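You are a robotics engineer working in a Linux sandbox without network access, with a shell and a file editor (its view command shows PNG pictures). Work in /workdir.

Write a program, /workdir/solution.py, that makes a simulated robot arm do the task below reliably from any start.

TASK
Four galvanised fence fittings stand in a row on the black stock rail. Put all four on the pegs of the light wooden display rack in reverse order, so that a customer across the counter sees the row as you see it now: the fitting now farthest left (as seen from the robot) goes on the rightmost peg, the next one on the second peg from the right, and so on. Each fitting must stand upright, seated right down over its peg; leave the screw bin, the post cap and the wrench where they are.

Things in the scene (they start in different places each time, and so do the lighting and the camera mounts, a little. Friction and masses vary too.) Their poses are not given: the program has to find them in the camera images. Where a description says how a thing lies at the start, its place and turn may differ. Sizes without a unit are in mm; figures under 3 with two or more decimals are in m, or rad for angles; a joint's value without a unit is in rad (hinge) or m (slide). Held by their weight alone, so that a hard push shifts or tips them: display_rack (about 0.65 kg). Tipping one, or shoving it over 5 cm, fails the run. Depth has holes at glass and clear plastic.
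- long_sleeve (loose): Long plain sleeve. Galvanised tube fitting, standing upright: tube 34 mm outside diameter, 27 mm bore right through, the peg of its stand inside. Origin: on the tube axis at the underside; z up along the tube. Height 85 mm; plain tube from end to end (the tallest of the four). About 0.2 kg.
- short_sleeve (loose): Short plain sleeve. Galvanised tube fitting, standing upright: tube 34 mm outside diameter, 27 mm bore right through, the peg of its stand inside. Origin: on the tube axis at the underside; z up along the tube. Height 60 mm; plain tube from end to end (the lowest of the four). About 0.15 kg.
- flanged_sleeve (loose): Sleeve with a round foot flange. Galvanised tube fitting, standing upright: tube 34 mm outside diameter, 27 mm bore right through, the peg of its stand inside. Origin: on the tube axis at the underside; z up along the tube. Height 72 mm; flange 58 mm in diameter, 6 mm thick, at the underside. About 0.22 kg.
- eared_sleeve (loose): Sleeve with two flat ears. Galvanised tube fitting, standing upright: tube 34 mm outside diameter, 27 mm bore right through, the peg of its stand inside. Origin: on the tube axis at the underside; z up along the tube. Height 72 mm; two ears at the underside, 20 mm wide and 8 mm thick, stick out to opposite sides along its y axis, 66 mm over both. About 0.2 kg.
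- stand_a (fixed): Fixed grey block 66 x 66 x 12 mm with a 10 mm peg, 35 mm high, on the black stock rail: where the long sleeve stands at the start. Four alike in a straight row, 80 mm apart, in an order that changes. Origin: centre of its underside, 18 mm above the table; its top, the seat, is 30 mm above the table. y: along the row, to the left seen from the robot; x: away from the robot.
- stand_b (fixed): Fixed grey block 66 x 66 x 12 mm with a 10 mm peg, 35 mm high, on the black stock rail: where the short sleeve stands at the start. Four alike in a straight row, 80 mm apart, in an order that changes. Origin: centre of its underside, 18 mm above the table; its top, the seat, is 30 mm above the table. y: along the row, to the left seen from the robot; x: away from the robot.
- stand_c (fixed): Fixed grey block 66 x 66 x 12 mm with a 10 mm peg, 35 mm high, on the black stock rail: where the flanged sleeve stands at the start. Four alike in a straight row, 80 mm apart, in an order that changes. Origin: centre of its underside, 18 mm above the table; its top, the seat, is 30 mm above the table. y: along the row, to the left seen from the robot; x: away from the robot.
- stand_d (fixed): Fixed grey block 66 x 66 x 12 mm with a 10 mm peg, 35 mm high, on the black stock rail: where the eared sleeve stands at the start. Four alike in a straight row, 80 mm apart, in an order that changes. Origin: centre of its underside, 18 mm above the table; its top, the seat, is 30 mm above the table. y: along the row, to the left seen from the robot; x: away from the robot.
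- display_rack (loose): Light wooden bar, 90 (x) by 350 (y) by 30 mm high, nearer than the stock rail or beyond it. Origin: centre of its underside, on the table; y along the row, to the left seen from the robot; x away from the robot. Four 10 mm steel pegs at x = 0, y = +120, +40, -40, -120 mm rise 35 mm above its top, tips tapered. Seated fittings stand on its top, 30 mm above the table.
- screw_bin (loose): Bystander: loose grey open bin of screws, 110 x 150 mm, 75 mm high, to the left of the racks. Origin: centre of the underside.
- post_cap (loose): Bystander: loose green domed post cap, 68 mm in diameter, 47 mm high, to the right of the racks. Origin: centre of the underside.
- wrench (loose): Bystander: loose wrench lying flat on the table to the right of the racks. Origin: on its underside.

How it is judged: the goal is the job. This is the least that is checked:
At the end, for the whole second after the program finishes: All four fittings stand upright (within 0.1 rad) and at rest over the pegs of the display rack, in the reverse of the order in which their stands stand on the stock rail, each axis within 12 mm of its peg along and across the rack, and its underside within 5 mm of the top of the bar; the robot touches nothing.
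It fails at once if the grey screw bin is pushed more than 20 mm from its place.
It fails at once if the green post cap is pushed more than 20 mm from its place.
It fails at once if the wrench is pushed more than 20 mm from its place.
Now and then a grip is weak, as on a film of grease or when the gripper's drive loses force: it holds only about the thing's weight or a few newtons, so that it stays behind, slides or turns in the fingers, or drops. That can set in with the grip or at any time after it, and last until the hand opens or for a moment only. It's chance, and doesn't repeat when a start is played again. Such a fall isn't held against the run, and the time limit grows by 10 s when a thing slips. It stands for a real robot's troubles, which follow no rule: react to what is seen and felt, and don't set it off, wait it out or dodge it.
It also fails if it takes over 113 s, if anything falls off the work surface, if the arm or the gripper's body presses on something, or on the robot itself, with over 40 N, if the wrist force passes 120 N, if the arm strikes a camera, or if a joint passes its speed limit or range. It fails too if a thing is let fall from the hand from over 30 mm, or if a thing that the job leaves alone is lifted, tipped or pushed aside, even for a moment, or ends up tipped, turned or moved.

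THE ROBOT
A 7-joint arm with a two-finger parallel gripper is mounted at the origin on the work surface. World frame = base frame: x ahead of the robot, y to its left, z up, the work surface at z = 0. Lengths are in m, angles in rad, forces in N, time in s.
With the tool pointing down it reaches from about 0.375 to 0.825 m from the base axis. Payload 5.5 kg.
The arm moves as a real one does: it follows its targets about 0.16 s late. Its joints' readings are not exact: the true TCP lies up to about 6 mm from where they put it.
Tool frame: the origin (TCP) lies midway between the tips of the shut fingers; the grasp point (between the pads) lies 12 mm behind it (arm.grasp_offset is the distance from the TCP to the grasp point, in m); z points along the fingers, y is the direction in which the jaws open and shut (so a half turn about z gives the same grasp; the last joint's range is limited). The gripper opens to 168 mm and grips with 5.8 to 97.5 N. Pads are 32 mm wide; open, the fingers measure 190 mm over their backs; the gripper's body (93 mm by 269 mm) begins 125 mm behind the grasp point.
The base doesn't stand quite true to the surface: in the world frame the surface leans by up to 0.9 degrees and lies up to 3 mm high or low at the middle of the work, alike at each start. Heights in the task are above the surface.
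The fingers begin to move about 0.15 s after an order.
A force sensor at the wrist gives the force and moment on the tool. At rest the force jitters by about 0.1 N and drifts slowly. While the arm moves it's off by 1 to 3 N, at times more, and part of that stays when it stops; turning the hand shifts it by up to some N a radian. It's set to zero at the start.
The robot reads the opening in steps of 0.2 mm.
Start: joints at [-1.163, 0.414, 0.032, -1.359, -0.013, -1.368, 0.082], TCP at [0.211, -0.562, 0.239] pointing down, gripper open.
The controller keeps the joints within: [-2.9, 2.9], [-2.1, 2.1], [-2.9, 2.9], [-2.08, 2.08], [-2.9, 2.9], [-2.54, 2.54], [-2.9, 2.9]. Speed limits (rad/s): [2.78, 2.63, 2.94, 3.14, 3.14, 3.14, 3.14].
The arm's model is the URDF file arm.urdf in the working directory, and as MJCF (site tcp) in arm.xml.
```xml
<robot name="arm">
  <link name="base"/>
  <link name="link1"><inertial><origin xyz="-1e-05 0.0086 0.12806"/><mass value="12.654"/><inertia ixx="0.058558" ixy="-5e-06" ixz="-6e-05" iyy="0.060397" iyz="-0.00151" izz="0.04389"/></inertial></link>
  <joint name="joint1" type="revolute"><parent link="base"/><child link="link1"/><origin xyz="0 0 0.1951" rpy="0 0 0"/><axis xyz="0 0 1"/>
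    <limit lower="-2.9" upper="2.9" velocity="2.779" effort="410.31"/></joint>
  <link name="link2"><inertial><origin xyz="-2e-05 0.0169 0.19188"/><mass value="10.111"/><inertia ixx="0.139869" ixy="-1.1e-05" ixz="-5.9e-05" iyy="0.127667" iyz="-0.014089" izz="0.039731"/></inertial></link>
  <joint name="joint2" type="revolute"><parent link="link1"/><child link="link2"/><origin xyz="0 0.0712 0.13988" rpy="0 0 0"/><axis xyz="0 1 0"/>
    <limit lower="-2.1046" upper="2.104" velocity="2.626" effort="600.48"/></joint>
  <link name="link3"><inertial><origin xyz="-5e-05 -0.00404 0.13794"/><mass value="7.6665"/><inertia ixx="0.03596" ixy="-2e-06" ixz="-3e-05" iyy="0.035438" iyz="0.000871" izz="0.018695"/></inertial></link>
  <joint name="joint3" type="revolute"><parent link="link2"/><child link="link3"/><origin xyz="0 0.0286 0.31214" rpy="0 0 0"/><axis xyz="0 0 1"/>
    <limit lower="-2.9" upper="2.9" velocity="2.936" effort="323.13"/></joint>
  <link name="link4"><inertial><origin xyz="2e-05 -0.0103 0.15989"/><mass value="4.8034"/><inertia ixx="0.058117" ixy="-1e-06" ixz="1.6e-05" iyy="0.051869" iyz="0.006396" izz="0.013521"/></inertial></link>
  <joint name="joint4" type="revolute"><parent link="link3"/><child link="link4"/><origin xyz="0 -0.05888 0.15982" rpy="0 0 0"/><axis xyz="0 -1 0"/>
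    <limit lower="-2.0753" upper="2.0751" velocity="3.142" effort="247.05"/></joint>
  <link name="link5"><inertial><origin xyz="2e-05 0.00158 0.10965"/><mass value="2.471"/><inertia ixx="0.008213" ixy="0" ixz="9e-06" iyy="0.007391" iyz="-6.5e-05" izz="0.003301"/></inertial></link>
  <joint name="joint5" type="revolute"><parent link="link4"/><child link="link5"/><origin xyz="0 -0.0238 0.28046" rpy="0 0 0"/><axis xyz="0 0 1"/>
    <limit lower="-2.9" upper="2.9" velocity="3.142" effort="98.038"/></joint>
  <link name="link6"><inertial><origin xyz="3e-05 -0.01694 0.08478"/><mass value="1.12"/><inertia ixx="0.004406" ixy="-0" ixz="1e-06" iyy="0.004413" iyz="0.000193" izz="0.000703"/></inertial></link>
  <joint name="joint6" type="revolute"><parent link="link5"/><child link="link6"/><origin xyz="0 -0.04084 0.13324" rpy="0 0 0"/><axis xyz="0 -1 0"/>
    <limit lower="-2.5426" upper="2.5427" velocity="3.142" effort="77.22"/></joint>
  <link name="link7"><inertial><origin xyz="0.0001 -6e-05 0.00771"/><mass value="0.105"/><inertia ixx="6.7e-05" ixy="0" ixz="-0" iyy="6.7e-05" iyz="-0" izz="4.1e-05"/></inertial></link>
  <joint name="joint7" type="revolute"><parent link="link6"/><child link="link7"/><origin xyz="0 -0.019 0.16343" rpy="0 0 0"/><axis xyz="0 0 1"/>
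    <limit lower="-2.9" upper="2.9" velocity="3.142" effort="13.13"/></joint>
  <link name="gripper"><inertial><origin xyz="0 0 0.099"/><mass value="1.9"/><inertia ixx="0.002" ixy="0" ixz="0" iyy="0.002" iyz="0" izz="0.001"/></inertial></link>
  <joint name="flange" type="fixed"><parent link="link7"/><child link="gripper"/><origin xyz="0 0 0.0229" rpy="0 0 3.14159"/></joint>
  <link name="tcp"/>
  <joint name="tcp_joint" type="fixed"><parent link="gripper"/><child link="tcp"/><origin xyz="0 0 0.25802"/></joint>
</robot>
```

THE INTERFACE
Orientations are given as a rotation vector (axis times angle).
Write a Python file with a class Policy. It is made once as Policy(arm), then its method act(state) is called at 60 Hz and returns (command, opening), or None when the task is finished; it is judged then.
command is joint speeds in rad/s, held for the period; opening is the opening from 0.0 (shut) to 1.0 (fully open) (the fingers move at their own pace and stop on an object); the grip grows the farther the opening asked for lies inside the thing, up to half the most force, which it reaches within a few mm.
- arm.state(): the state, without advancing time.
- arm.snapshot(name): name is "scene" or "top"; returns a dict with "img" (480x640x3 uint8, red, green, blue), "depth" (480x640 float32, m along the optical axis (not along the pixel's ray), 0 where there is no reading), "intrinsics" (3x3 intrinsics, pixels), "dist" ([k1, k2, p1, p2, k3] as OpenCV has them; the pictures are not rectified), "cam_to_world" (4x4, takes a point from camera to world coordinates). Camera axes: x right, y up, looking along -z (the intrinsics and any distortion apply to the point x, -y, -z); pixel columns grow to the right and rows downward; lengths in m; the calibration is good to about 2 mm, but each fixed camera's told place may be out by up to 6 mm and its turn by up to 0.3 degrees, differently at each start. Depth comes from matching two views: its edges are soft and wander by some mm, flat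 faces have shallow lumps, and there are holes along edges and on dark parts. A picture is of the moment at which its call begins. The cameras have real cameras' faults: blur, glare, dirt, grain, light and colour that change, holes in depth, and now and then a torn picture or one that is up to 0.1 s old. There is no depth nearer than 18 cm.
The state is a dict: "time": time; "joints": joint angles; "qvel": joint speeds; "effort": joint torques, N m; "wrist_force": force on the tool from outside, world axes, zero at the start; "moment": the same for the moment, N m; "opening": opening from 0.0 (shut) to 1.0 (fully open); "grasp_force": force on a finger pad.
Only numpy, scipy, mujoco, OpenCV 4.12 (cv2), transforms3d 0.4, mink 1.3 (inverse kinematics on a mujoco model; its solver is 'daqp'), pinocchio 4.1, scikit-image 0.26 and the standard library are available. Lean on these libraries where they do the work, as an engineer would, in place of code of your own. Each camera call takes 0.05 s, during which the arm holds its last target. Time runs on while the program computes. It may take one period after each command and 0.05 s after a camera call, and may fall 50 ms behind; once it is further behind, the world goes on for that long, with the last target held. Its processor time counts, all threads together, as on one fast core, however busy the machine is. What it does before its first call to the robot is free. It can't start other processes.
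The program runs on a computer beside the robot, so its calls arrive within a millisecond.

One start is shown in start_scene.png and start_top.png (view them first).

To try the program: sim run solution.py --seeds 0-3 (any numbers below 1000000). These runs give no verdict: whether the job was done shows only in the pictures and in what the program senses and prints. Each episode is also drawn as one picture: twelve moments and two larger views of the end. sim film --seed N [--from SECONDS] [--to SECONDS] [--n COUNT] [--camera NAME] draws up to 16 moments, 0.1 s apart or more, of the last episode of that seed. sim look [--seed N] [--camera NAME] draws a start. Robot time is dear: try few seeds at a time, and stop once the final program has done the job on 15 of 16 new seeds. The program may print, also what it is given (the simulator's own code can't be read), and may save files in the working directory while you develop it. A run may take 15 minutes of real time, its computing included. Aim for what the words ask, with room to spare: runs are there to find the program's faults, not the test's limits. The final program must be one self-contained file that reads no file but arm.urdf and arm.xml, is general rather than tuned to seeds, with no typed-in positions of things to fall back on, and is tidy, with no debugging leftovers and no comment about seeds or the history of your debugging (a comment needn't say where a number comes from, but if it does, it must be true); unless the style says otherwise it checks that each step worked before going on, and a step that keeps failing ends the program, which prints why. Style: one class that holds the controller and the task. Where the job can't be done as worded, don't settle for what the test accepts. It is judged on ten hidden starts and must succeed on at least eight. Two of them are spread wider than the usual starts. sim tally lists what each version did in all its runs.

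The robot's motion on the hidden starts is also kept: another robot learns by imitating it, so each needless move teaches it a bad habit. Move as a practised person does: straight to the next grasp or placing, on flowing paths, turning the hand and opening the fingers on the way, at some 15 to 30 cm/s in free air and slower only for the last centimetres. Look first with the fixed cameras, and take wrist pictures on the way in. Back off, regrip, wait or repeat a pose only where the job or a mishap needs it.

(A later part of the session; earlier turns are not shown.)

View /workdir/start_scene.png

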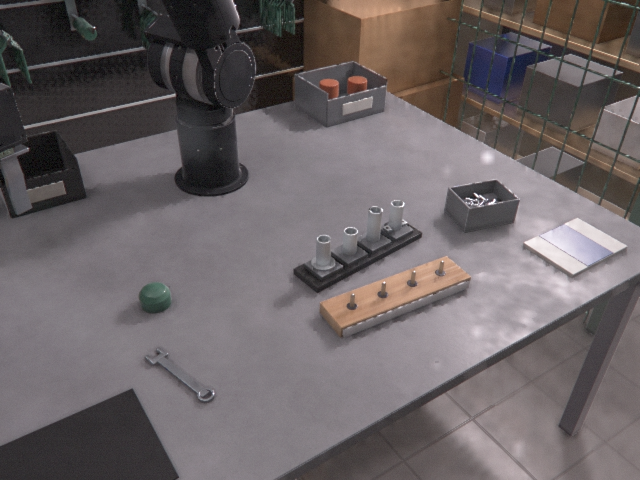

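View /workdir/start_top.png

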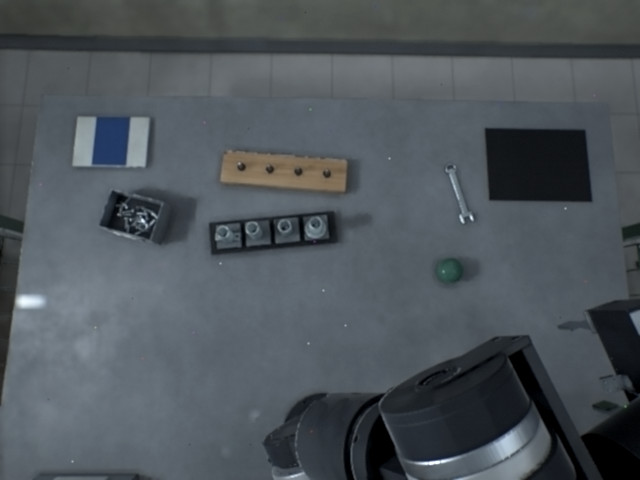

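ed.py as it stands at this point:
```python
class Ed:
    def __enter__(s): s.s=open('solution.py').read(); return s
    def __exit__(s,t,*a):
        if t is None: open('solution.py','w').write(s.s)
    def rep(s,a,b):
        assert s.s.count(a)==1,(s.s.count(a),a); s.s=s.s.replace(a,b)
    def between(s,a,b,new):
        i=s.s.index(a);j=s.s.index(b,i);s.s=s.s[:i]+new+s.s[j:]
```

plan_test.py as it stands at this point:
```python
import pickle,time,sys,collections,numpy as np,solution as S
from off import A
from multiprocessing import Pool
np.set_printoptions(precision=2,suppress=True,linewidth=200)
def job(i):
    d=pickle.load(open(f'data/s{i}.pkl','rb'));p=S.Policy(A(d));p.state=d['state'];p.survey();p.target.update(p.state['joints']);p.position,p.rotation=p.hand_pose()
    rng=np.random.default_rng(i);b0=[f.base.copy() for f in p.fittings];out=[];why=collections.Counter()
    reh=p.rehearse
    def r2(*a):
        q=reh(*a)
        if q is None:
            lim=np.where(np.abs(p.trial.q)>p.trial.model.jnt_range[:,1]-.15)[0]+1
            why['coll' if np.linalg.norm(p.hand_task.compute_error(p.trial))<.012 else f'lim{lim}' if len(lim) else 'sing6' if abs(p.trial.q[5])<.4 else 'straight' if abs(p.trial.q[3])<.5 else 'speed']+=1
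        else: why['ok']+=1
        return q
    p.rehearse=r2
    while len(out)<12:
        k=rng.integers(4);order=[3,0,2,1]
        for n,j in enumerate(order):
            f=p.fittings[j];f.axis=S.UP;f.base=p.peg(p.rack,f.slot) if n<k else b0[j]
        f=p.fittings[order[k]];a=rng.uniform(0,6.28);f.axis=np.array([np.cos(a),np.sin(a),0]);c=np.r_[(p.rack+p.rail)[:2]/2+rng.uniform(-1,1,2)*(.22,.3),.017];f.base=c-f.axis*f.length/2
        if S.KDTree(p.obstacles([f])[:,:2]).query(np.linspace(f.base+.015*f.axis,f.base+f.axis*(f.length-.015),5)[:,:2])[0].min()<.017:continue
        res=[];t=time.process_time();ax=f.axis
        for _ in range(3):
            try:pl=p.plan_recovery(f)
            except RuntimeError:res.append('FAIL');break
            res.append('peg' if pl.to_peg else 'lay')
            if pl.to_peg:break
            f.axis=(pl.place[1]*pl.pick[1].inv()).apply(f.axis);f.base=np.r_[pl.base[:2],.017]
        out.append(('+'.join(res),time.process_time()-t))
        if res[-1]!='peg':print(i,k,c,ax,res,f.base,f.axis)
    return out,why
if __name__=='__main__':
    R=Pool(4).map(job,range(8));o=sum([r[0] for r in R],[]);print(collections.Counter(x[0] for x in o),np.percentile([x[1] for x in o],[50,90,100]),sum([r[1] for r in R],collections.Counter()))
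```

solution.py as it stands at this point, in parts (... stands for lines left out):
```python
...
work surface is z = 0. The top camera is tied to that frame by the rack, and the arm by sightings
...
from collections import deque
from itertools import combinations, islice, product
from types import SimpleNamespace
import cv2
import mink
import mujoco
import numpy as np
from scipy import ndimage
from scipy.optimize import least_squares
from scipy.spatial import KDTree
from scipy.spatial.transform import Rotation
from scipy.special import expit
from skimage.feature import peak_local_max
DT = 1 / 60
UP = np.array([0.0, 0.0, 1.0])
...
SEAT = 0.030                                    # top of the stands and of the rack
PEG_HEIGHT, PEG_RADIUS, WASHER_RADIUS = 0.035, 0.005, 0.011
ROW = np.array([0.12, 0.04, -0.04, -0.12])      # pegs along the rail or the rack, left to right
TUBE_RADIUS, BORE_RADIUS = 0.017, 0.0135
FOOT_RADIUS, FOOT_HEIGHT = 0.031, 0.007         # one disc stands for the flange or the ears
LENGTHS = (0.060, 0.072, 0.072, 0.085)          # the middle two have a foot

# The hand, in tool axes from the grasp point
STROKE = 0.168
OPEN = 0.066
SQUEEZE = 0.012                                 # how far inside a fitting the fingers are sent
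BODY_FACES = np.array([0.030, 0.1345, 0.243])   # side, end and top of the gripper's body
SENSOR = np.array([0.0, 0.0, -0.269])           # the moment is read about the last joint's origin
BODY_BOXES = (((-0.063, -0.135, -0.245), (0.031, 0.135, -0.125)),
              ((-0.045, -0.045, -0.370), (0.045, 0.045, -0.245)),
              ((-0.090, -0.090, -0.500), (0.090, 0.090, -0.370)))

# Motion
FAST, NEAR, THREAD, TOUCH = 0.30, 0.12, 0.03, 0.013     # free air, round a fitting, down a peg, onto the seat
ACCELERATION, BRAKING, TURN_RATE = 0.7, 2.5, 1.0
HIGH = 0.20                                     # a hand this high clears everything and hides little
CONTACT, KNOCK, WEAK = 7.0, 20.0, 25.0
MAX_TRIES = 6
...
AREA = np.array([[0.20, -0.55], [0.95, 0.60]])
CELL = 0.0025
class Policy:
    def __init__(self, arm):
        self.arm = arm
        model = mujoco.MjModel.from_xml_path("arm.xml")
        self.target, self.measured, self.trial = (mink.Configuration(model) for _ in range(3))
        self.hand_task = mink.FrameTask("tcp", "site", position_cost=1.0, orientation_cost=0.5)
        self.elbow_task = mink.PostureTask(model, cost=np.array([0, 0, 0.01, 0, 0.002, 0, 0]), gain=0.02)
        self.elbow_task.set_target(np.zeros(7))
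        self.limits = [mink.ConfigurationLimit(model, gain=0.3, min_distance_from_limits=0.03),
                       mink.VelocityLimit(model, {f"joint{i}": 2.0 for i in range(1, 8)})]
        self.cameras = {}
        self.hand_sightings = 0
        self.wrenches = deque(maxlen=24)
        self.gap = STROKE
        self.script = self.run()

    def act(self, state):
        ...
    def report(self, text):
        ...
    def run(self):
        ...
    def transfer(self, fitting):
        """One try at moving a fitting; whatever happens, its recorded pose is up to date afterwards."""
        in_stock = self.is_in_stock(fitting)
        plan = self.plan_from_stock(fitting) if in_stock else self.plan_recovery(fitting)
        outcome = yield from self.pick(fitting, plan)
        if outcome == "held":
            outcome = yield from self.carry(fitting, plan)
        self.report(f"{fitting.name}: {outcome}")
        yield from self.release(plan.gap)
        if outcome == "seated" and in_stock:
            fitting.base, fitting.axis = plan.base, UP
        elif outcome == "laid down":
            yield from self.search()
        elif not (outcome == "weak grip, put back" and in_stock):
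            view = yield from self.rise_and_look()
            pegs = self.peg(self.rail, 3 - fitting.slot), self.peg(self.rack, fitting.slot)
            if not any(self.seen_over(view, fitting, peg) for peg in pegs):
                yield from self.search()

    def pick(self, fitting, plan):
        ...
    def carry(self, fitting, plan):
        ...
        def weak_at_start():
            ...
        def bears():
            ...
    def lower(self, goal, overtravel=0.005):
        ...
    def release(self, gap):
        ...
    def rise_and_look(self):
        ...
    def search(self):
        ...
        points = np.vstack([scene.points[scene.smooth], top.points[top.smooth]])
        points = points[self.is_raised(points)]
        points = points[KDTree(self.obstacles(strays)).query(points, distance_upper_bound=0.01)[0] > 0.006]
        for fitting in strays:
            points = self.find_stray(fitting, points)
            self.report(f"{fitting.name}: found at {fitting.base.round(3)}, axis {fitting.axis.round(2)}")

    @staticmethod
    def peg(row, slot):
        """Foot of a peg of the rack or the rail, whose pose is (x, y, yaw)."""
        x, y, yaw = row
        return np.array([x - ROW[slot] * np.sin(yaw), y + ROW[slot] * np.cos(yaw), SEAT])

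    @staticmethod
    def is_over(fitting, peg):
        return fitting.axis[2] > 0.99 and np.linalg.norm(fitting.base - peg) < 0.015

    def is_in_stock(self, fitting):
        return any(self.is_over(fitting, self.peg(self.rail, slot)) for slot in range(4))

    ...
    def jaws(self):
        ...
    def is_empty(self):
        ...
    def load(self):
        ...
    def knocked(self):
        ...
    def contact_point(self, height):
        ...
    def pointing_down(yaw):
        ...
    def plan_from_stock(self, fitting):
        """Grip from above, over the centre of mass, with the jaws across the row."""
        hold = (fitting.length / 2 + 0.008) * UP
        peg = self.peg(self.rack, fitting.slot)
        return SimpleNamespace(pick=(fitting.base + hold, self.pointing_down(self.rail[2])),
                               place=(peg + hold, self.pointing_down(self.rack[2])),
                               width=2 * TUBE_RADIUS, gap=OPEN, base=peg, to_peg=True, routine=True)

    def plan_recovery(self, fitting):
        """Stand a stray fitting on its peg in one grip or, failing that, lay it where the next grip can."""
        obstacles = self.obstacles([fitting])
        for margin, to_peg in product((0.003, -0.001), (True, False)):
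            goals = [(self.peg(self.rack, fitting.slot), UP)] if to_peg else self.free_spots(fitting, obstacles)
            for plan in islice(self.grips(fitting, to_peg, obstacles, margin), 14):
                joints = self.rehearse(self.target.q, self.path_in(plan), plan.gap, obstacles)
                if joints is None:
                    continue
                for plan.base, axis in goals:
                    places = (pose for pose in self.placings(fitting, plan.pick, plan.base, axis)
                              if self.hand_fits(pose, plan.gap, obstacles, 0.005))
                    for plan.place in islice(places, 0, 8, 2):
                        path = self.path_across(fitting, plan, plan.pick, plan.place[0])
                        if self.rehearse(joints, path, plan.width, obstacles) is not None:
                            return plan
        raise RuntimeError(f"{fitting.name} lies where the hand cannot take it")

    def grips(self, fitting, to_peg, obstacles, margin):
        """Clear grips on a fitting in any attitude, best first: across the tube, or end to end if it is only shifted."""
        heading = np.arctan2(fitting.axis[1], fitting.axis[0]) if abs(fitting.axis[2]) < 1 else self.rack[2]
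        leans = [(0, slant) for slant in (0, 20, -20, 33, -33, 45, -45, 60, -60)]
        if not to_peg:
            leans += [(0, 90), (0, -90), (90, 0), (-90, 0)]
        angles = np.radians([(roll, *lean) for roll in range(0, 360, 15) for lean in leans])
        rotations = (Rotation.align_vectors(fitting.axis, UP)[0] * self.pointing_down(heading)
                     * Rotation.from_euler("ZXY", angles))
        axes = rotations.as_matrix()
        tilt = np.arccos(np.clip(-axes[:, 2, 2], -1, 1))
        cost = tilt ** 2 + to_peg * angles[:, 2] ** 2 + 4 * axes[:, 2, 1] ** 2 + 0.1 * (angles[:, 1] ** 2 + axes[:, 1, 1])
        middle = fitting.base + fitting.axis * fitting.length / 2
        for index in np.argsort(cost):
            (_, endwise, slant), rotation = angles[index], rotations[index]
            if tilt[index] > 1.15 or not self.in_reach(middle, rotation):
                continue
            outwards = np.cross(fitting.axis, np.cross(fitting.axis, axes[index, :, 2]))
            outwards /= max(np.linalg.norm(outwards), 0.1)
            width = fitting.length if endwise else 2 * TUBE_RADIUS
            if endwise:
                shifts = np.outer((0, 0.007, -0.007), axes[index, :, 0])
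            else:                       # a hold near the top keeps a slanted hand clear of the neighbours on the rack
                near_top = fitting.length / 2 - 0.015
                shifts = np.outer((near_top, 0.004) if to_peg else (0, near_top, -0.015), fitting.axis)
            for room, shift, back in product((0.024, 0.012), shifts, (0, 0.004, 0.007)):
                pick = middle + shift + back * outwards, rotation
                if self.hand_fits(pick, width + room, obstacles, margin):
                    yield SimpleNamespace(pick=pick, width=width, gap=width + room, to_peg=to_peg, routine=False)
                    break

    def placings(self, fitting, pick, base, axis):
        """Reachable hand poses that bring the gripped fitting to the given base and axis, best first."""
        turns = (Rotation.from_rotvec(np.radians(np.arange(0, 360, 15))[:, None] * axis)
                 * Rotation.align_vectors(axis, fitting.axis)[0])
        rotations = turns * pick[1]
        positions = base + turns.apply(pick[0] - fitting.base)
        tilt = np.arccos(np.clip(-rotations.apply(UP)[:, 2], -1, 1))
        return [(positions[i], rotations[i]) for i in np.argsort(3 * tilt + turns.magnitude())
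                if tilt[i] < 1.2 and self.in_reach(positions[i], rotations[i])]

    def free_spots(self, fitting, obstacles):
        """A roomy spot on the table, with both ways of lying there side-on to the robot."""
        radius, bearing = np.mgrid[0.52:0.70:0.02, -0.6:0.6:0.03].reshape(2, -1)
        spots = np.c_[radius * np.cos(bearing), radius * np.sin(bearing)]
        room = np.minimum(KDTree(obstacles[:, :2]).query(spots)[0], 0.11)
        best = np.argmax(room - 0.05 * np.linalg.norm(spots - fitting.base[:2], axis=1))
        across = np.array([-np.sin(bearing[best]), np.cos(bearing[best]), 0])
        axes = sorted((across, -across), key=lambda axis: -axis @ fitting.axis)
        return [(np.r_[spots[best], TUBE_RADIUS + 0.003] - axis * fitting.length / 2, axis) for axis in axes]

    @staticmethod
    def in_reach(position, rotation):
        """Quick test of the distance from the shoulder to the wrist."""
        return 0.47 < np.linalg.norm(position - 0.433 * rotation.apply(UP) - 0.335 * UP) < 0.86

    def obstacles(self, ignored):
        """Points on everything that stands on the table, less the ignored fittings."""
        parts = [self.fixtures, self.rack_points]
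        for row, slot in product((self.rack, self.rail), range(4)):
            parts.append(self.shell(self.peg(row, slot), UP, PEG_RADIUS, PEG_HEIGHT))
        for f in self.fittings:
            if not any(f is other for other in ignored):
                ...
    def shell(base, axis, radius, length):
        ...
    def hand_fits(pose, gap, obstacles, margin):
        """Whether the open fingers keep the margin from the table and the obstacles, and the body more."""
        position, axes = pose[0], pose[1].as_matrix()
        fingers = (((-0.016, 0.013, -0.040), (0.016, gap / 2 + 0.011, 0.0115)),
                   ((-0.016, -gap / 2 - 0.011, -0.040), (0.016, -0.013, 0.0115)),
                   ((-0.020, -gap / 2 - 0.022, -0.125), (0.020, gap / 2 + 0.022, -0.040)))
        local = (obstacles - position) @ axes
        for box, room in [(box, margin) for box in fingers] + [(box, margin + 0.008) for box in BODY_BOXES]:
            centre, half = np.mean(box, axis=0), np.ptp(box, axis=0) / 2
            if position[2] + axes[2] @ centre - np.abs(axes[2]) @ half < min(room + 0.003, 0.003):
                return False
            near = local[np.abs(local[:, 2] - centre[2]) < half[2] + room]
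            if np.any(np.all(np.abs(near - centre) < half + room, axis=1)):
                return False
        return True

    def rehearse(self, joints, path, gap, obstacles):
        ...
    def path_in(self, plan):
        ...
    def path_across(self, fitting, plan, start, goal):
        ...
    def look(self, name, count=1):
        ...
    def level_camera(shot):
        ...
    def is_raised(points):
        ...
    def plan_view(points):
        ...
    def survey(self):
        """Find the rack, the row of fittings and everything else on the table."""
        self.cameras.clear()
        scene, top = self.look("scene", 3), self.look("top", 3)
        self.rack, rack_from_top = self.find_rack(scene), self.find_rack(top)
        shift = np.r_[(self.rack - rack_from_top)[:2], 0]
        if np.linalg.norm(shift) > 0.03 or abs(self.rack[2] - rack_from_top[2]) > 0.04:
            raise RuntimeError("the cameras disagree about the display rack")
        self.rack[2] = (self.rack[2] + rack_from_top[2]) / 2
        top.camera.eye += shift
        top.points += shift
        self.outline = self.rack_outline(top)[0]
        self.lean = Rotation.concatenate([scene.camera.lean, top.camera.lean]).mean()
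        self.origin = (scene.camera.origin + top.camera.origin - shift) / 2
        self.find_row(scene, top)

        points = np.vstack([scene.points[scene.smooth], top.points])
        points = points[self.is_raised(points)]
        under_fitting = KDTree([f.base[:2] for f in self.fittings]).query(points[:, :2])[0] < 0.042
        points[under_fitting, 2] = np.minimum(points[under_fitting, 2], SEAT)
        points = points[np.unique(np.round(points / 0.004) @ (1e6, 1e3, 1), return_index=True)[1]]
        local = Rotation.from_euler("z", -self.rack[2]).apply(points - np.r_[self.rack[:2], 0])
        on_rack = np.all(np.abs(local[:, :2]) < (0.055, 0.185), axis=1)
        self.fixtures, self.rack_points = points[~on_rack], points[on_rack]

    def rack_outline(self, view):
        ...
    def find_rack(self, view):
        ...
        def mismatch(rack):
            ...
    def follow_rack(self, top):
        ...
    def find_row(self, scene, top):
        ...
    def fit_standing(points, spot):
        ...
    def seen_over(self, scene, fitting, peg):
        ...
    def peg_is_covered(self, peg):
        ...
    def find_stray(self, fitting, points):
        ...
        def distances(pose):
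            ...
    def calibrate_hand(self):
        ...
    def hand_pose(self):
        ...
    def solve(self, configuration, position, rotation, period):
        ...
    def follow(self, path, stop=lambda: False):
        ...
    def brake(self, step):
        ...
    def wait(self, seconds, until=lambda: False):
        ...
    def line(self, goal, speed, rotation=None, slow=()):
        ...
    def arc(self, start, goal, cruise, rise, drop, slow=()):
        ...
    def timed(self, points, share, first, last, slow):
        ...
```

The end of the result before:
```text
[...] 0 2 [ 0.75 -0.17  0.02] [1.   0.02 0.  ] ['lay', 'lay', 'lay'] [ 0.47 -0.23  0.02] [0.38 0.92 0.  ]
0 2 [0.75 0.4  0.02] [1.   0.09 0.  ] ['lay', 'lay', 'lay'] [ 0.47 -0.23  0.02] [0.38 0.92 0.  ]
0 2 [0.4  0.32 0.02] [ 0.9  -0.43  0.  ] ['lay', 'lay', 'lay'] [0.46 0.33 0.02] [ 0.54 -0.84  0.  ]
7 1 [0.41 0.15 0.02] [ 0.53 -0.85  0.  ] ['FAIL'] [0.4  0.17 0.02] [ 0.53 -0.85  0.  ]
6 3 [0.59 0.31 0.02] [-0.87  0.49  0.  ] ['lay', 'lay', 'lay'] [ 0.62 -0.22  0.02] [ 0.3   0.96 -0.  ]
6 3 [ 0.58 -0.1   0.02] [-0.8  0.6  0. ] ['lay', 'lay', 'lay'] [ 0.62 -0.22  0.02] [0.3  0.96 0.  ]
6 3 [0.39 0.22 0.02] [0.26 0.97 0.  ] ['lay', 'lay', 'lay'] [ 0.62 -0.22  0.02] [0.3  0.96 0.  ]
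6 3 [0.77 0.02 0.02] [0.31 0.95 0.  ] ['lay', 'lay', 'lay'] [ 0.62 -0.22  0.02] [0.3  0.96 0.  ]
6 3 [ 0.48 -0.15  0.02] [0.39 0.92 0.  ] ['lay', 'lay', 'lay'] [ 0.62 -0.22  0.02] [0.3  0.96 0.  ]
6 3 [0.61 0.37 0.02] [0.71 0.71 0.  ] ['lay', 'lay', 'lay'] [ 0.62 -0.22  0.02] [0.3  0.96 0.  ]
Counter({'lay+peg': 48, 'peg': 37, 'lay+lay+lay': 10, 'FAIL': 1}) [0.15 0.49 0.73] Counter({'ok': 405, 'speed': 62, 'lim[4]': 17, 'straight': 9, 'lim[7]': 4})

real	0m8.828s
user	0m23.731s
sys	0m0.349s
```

```bash
cd /workdir; python - <<'E'
from ed import Ed
with Ed() as e:
    e.between("        fingers = (((","        local = (obstacles",'''        fingers = [((-0.016, side * 0.014, back), (0.016, side * (gap / 2 + thickness), front))
                   for side in (1, -1) for back, front, thickness in FINGER_PARTS]
''')
    e.rep("BODY_BOXES = (","FINGER_PARTS = ((-0.030, 0.0115, 0.011), (-0.075, -0.030, 0.016), (-0.125, -0.075, 0.024))     # z, z, thickness\nBODY_BOXES = (")
    e.rep("if self.hand_fits(pose, plan.gap, obstacles, 0.005))","if self.hand_fits(pose, plan.release, obstacles, 0.005))")
    e.rep("yield SimpleNamespace(pick=pick, width=width, gap=width + room, to_peg=to_peg, routine=False)","yield SimpleNamespace(pick=pick, width=width, gap=width + room, release=width + 0.014,\n                                          to_peg=to_peg, routine=False)")
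    e.rep("gap=OPEN, base=peg","gap=OPEN, release=OPEN, base=peg")
    e.rep("self.release(plan.gap)","self.release(plan.release)")
E
export OMP_NUM_THREADS=1 OPENBLAS_NUM_THREADS=1; time python plan_test.py | tail -30
cat > pd.py <<'E'
from plan_test import *
for i,k,b,ax in((0,2,[.47,-.23,.017],[.38,.925,0]),(6,3,[.62,-.22,.017],[.3,.954,0])):
    d=pickle.load(open(f'data/s{i}.pkl','rb'));p=S.Policy(A(d));p.state=d['state'];p.survey();p.target.update(p.state['joints']);p.position,p.rotation=p.hand_pose()
    order=[3,0,2,1]
    for j in order[:k]:p.fittings[j].base=p.peg(p.rack,p.fittings[j].slot)
    f=p.fittings[order[k]];f.base=np.array(b);f.axis=np.array(ax);ob=p.obstacles([f])
    for g in S.islice(p.grips(f,True,ob,.003),14):
        q=p.rehearse(p.target.q,p.path_in(g),g.gap,ob);g.base=p.peg(p.rack,f.slot)
        P=p.placings(f,g.pick,g.base,S.UP);F=[x for x in P if p.hand_fits(x,g.release,ob,.005)];r=[];qq=p.trial.q
        if q is not None:
            for g.place in F:r.append(int(p.rehearse(q,p.path_across(f,g,g.pick,g.place[0]),g.width,ob) is not None))
        print(i,g.pick[1].as_matrix()[:,2],g.pick[1].as_matrix()[:,1],q is not None,qq,len(P),len(F),r)
E
python pd.py
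```

```text
5 2 [ 0.38 -0.23  0.02] [0.97 0.24 0.  ] ['lay', 'lay', 'lay'] [ 0.46 -0.31  0.02] [ 0.51  0.86 -0.  ]
0 2 [0.4  0.32 0.02] [ 0.9  -0.43  0.  ] ['lay', 'lay', 'lay'] [0.46 0.33 0.02] [ 0.54 -0.84  0.  ]
7 1 [0.41 0.15 0.02] [ 0.53 -0.85  0.  ] ['FAIL'] [0.4  0.17 0.02] [ 0.53 -0.85  0.  ]
6 3 [0.59 0.31 0.02] [-0.87  0.49  0.  ] ['lay', 'lay', 'lay'] [ 0.62 -0.22  0.02] [ 0.3   0.96 -0.  ]
6 3 [ 0.58 -0.1   0.02] [-0.8  0.6  0. ] ['lay', 'lay', 'lay'] [ 0.62 -0.22  0.02] [0.3  0.96 0.  ]
6 3 [0.39 0.22 0.02] [0.26 0.97 0.  ] ['lay', 'lay', 'lay'] [ 0.62 -0.22  0.02] [0.3  0.96 0.  ]
6 3 [0.77 0.02 0.02] [0.31 0.95 0.  ] ['lay', 'lay', 'lay'] [ 0.62 -0.22  0.02] [0.3  0.96 0.  ]
6 3 [ 0.48 -0.15  0.02] [0.39 0.92 0.  ] ['lay', 'lay', 'lay'] [ 0.62 -0.22  0.02] [0.3  0.96 0.  ]
6 3 [0.61 0.37 0.02] [0.71 0.71 0.  ] ['lay', 'lay', 'lay'] [ 0.62 -0.22  0.02] [0.3  0.96 0.  ]
Counter({'lay+peg': 48, 'peg': 39, 'lay+lay+lay': 8, 'FAIL': 1}) [0.16 0.45 0.83] Counter({'ok': 383, 'speed': 64, 'lim[4]': 16, 'straight': 9, 'lim[7]': 4})
0 [-0.27 -0.65 -0.71] [ 0.92 -0.38 -0.  ] True [ 0.16  0.82  0.06 -1.72 -0.71 -1.24 -0.51] 10 1 [1]
0 [-0.19 -0.46 -0.87] [ 0.92 -0.38 -0.  ] True [ 0.04  0.65  0.06 -1.82 -0.59 -1.03 -0.69] 10 0 []
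0 [-0.19 -0.46 -0.87] [-0.92  0.38  0.  ] False [-0.41  0.18 -0.14 -1.81 -0.22 -1.07  1.07] 10 0 []
6 [-0.21 -0.67 -0.71] [ 0.95 -0.3  -0.  ] True [ 0.16  1.    0.06 -1.33 -0.74 -1.35 -0.7 ] 12 1 [0]
6 [-0.15 -0.48 -0.87] [ 0.95 -0.3  -0.  ] True [ 0.06  0.86  0.06 -1.42 -0.58 -1.17 -0.85] 8 0 []
6 [-0.15 -0.48 -0.87] [-0.95  0.3   0.  ] True [ 0.08  0.87  0.02 -1.4  -0.55 -1.16  2.27] 8 0 []

real	0m9.800s
user	0m25.373s
sys	0m0.566s
```

```bash
cd /workdir; python - <<'E'
from ed import Ed
with Ed() as e:
    e.rep("model, gain=0.3, min_dist","model, min_dist")
    e.between("    def free_spots","    @staticmethod\n    def in_reach",'''    def free_spots(self, fitting, obstacles):
        """For each way of lying side-on to the robot, the nearest spot with room for a well slanted grip."""
        radius, bearing = np.mgrid[0.50:0.70:0.03, -0.65:0.65:0.05].reshape(2, -1)
        spots = np.c_[radius * np.cos(bearing), radius * np.sin(bearing), np.full(len(radius), TUBE_RADIUS + 0.003)]
        roomy = np.flatnonzero(KDTree(obstacles[:, :2]).query(spots[:, :2])[0] > 0.08)
        goals = []
        for side in (1, -1):
            for index in sorted(roomy, key=lambda index: np.linalg.norm(spots[index] - fitting.base)):
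                above = self.pointing_down(bearing[index] + np.pi * (side > 0))
                grip = spots[index] + 0.004 * UP, above * Rotation.from_euler("y", -1.0)
                if self.in_reach(*grip) and self.hand_fits(grip, OPEN, obstacles, 0.012):
                    axis = above.apply([1, 0, 0])
                    goals.append((spots[index] - axis * fitting.length / 2, axis))
                    break
        return sorted(goals, key=lambda goal: np.linalg.norm(goal[0] - fitting.base) - 0.2 * goal[1] @ fitting.axis)

''')
    e.rep("np.radians(np.arange(0, 360, 15))[:, None] * axis","np.radians(np.arange(0, 360, 10))[:, None] * axis")
    e.rep("islice(places, 0, 8, 2)","islice(places, 0, 12, 2)")
E
export OMP_NUM_THREADS=1 OPENBLAS_NUM_THREADS=1; sed -i 's/len(out)<12/len(out)<30/' plan_test.py; time python plan_test.py | tail -30
```

```text
3 2 [ 0.78 -0.02  0.02] [-0.73  0.68  0.  ] ['FAIL'] [ 0.8  -0.04  0.02] [-0.73  0.68  0.  ]
3 0 [ 0.59 -0.2   0.02] [-0.58  0.82  0.  ] ['FAIL'] [ 0.61 -0.23  0.02] [-0.58  0.82  0.  ]
3 3 [ 0.82 -0.17  0.02] [ 0.75 -0.66  0.  ] ['FAIL'] [ 0.79 -0.15  0.02] [ 0.75 -0.66  0.  ]
3 3 [0.72 0.31 0.02] [0.46 0.89 0.  ] ['FAIL'] [0.7  0.27 0.02] [0.46 0.89 0.  ]
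3 2 [ 0.38 -0.22  0.02] [-0.97 -0.24  0.  ] ['FAIL'] [ 0.41 -0.21  0.02] [-0.97 -0.24  0.  ]
3 2 [0.76 0.32 0.02] [ 0.67 -0.75  0.  ] ['FAIL'] [0.74 0.34 0.02] [ 0.67 -0.75  0.  ]
3 0 [0.73 0.32 0.02] [0.64 0.77 0.  ] ['FAIL'] [0.71 0.29 0.02] [0.64 0.77 0.  ]
3 2 [0.6  0.24 0.02] [-0.74  0.67  0.  ] ['FAIL'] [0.63 0.22 0.02] [-0.74  0.67  0.  ]
3 2 [ 0.82 -0.25  0.02] [0.39 0.92 0.  ] ['FAIL'] [ 0.8  -0.28  0.02] [0.39 0.92 0.  ]
3 2 [ 0.65 -0.24  0.02] [-0.81  0.58  0.  ] ['FAIL'] [ 0.67 -0.26  0.02] [-0.81  0.58  0.  ]
3 2 [0.41 0.32 0.02] [ 0.06 -1.    0.  ] ['FAIL'] [0.41 0.35 0.02] [ 0.06 -1.    0.  ]
7 3 [ 0.38 -0.19  0.02] [-0.76 -0.65  0.  ] ['FAIL'] [ 0.41 -0.17  0.02] [-0.76 -0.65  0.  ]
7 3 [ 0.5  -0.13  0.02] [-0.76  0.65  0.  ] ['FAIL'] [ 0.53 -0.15  0.02] [-0.76  0.65  0.  ]
7 2 [0.73 0.35 0.02] [0.68 0.74 0.  ] ['FAIL'] [0.71 0.32 0.02] [0.68 0.74 0.  ]
7 3 [ 0.61 -0.11  0.02] [ 0.9  -0.44  0.  ] ['FAIL'] [ 0.57 -0.09  0.02] [ 0.9  -0.44  0.  ]
7 3 [ 0.47 -0.19  0.02] [-0.85  0.53  0.  ] ['FAIL'] [ 0.5  -0.21  0.02] [-0.85  0.53  0.  ]
7 0 [0.59 0.31 0.02] [-0.9   0.44  0.  ] ['FAIL'] [0.63 0.29 0.02] [-0.9   0.44  0.  ]
7 0 [0.42 0.03 0.02] [ 0.37 -0.93  0.  ] ['FAIL'] [0.41 0.07 0.02] [ 0.37 -0.93  0.  ]
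7 1 [0.41 0.15 0.02] [ 0.53 -0.85  0.  ] ['FAIL'] [0.4  0.17 0.02] [ 0.53 -0.85  0.  ]
7 0 [0.38 0.26 0.02] [-0.89 -0.45  0.  ] ['FAIL'] [0.41 0.28 0.02] [-0.89 -0.45  0.  ]
7 1 [0.7  0.31 0.02] [0.69 0.72 0.  ] ['FAIL'] [0.68 0.29 0.02] [0.69 0.72 0.  ]
7 0 [ 0.76 -0.12  0.02] [ 0.67 -0.74  0.  ] ['FAIL'] [ 0.73 -0.09  0.02] [ 0.67 -0.74  0.  ]
7 3 [ 0.7  -0.14  0.02] [0.88 0.47 0.  ] ['FAIL'] [ 0.67 -0.15  0.02] [0.88 0.47 0.  ]
7 3 [0.39 0.09 0.02] [-0.69  0.73  0.  ] ['FAIL'] [0.42 0.07 0.02] [-0.69  0.73  0.  ]
7 3 [ 0.8  -0.13  0.02] [ 0.06 -1.    0.  ] ['FAIL'] [ 0.8  -0.09  0.02] [ 0.06 -1.    0.  ]
7 1 [ 0.77 -0.14  0.02] [ 0.45 -0.89  0.  ] ['FAIL'] [ 0.75 -0.12  0.02] [ 0.45 -0.89  0.  ]
7 0 [ 0.76 -0.09  0.02] [0.37 0.93 0.  ] ['FAIL'] [ 0.75 -0.12  0.02] [0.37 0.93 0.  ]
7 0 [0.8  0.32 0.02] [0.94 0.35 0.  ] ['FAIL'] [0.77 0.3  0.02] [0.94 0.35 0.  ]
7 0 [0.44 0.3  0.02] [0.72 0.7  0.  ] ['FAIL'] [0.41 0.27 0.02] [0.72 0.7  0.  ]
Counter({'peg': 121, 'FAIL': 83, 'lay+peg': 36}) [0.16 0.94 1.43] Counter({'ok': 1958, 'lim[4]': 161, 'speed': 150, 'lim[7]': 70, 'straight': 15, 'lim[4 7]': 3, 'sing6': 2})

real	0m34.023s
user	1m46.486s
sys	0m0.385s
```

```bash
cd /workdir; cat > om.py <<'E'
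from plan_test import *
import cv2
ims=[]
for i in range(8):
    d=pickle.load(open(f'data/s{i}.pkl','rb'));p=S.Policy(A(d));p.survey();o=p.obstacles([]);o=o[np.argsort(o[:,2])]
    im=np.zeros((300,460),np.uint8);ij=((o[:,:2]-S.AREA[0])/S.CELL).astype(int);im[ij[:,0],ij[:,1]]=np.clip(40+o[:,2]*2000,0,255);im=cv2.dilate(im,np.ones((2,2)))
    c=cv2.applyColorMap(im,cv2.COLORMAP_TURBO);c[im==0]=255;ims.append(cv2.copyMakeBorder(c[::-1,::-1],1,1,1,1,0))
cv2.imwrite('/tmp/a.png',np.vstack([np.hstack(ims[:4]),np.hstack(ims[4:])]))
E
python om.py
```

View /tmp/a.png

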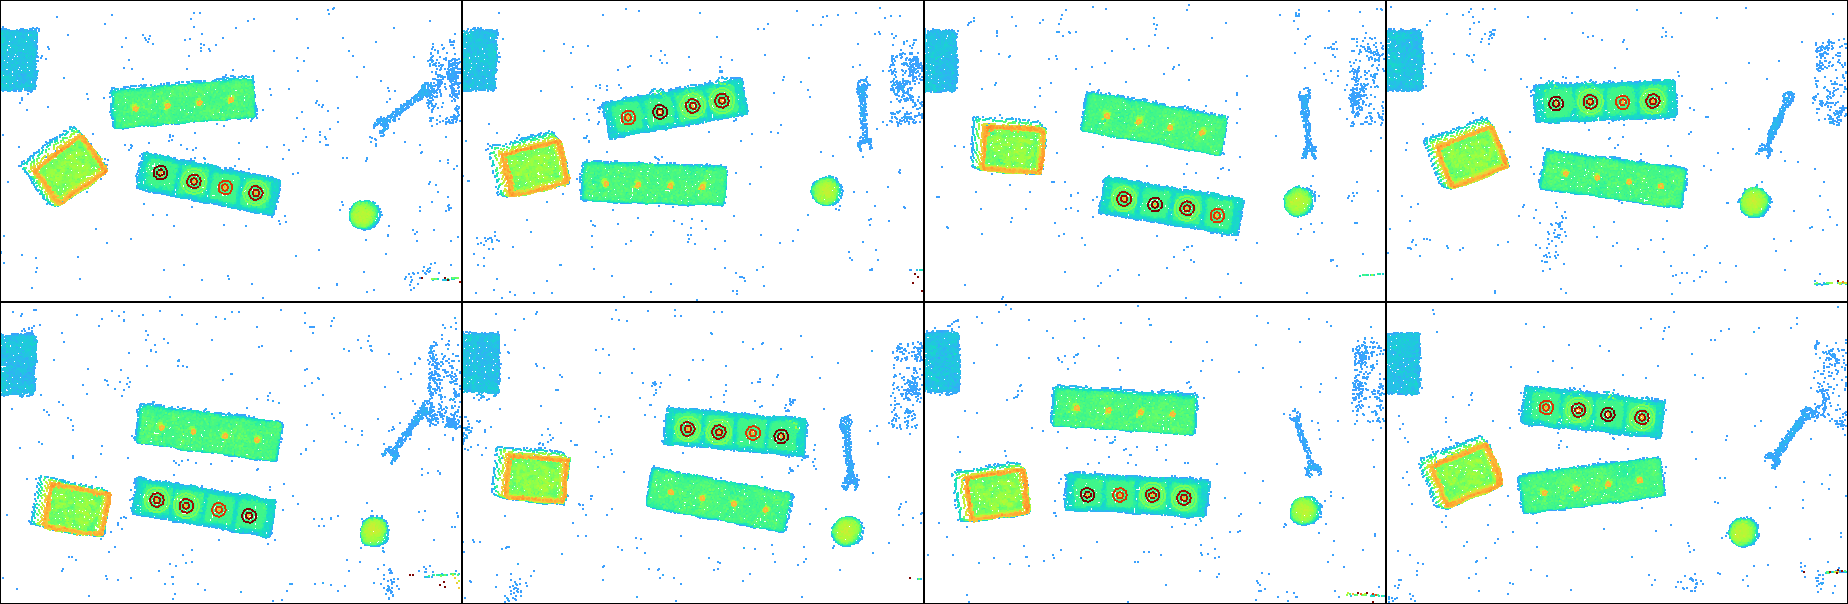

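```bash
cd /workdir; python - <<'E'
from ed import Ed
with Ed() as e:
    e.rep('''        under_fitting = KDTree(''','''        company = KDTree(points).query_ball_point(points, 0.007, return_length=True)
        points = points[company > np.where(points[:, 2] < 0.011, 11, 3)]        # lone points are noise
        under_fitting = KDTree(''')
    e.rep("query(spots[:, :2])[0] > 0.08)","query(spots[:, :2])[0] > 0.07)")
    e.rep("np.mgrid[0.50:0.70:0.03, -0.65:0.65:0.05]","np.mgrid[0.44:0.72:0.03, -0.85:0.85:0.05]")
E
export OMP_NUM_THREADS=1 OPENBLAS_NUM_THREADS=1; time python plan_test.py | tail -30; python om.py
```

View /tmp/a.png

```text
7 1 [0.41 0.15 0.02] [ 0.53 -0.85  0.  ] ['FAIL'] [0.4  0.17 0.02] [ 0.53 -0.85  0.  ]
6 3 [0.57 0.24 0.02] [0.39 0.92 0.  ] ['lay', 'lay', 'lay'] [0.36 0.26 0.02] [-0.64  0.76  0.  ]
6 0 [0.4  0.3  0.02] [-0.97 -0.25  0.  ] ['lay', 'lay', 'lay'] [0.36 0.26 0.02] [-0.64  0.76 -0.  ]
6 1 [0.72 0.32 0.02] [ 0.67 -0.75  0.  ] ['lay', 'lay', 'lay'] [0.36 0.25 0.02] [-0.64  0.76 -0.  ]
6 3 [0.61 0.37 0.02] [0.71 0.71 0.  ] ['lay', 'lay', 'lay'] [0.36 0.3  0.02] [-0.68  0.73  0.  ]
6 3 [0.61 0.35 0.02] [0.88 0.47 0.  ] ['lay', 'lay', 'lay'] [0.36 0.3  0.02] [-0.68  0.73  0.  ]
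6 1 [0.73 0.33 0.02] [0.86 0.5  0.  ] ['lay', 'lay', 'lay'] [0.36 0.25 0.02] [-0.64  0.76  0.  ]
6 3 [0.75 0.35 0.02] [-0.73 -0.69  0.  ] ['lay', 'lay', 'lay'] [0.36 0.3  0.02] [-0.68  0.73 -0.  ]
6 2 [0.58 0.35 0.02] [0.93 0.38 0.  ] ['lay', 'lay', 'lay'] [0.36 0.26 0.02] [-0.64  0.76  0.  ]
6 3 [0.6  0.3  0.02] [-0.41 -0.91  0.  ] ['lay', 'lay', 'lay'] [0.36 0.3  0.02] [-0.68  0.73  0.  ]
Counter({'lay+peg': 115, 'peg': 115, 'lay+lay+lay': 9, 'FAIL': 1}) [0.16 0.33 0.7 ] Counter({'ok': 789, 'lim[4]': 220, 'speed': 185, 'lim[7]': 12, 'straight': 7})

real	0m15.286s
user	0m50.770s
sys	0m0.691s
```

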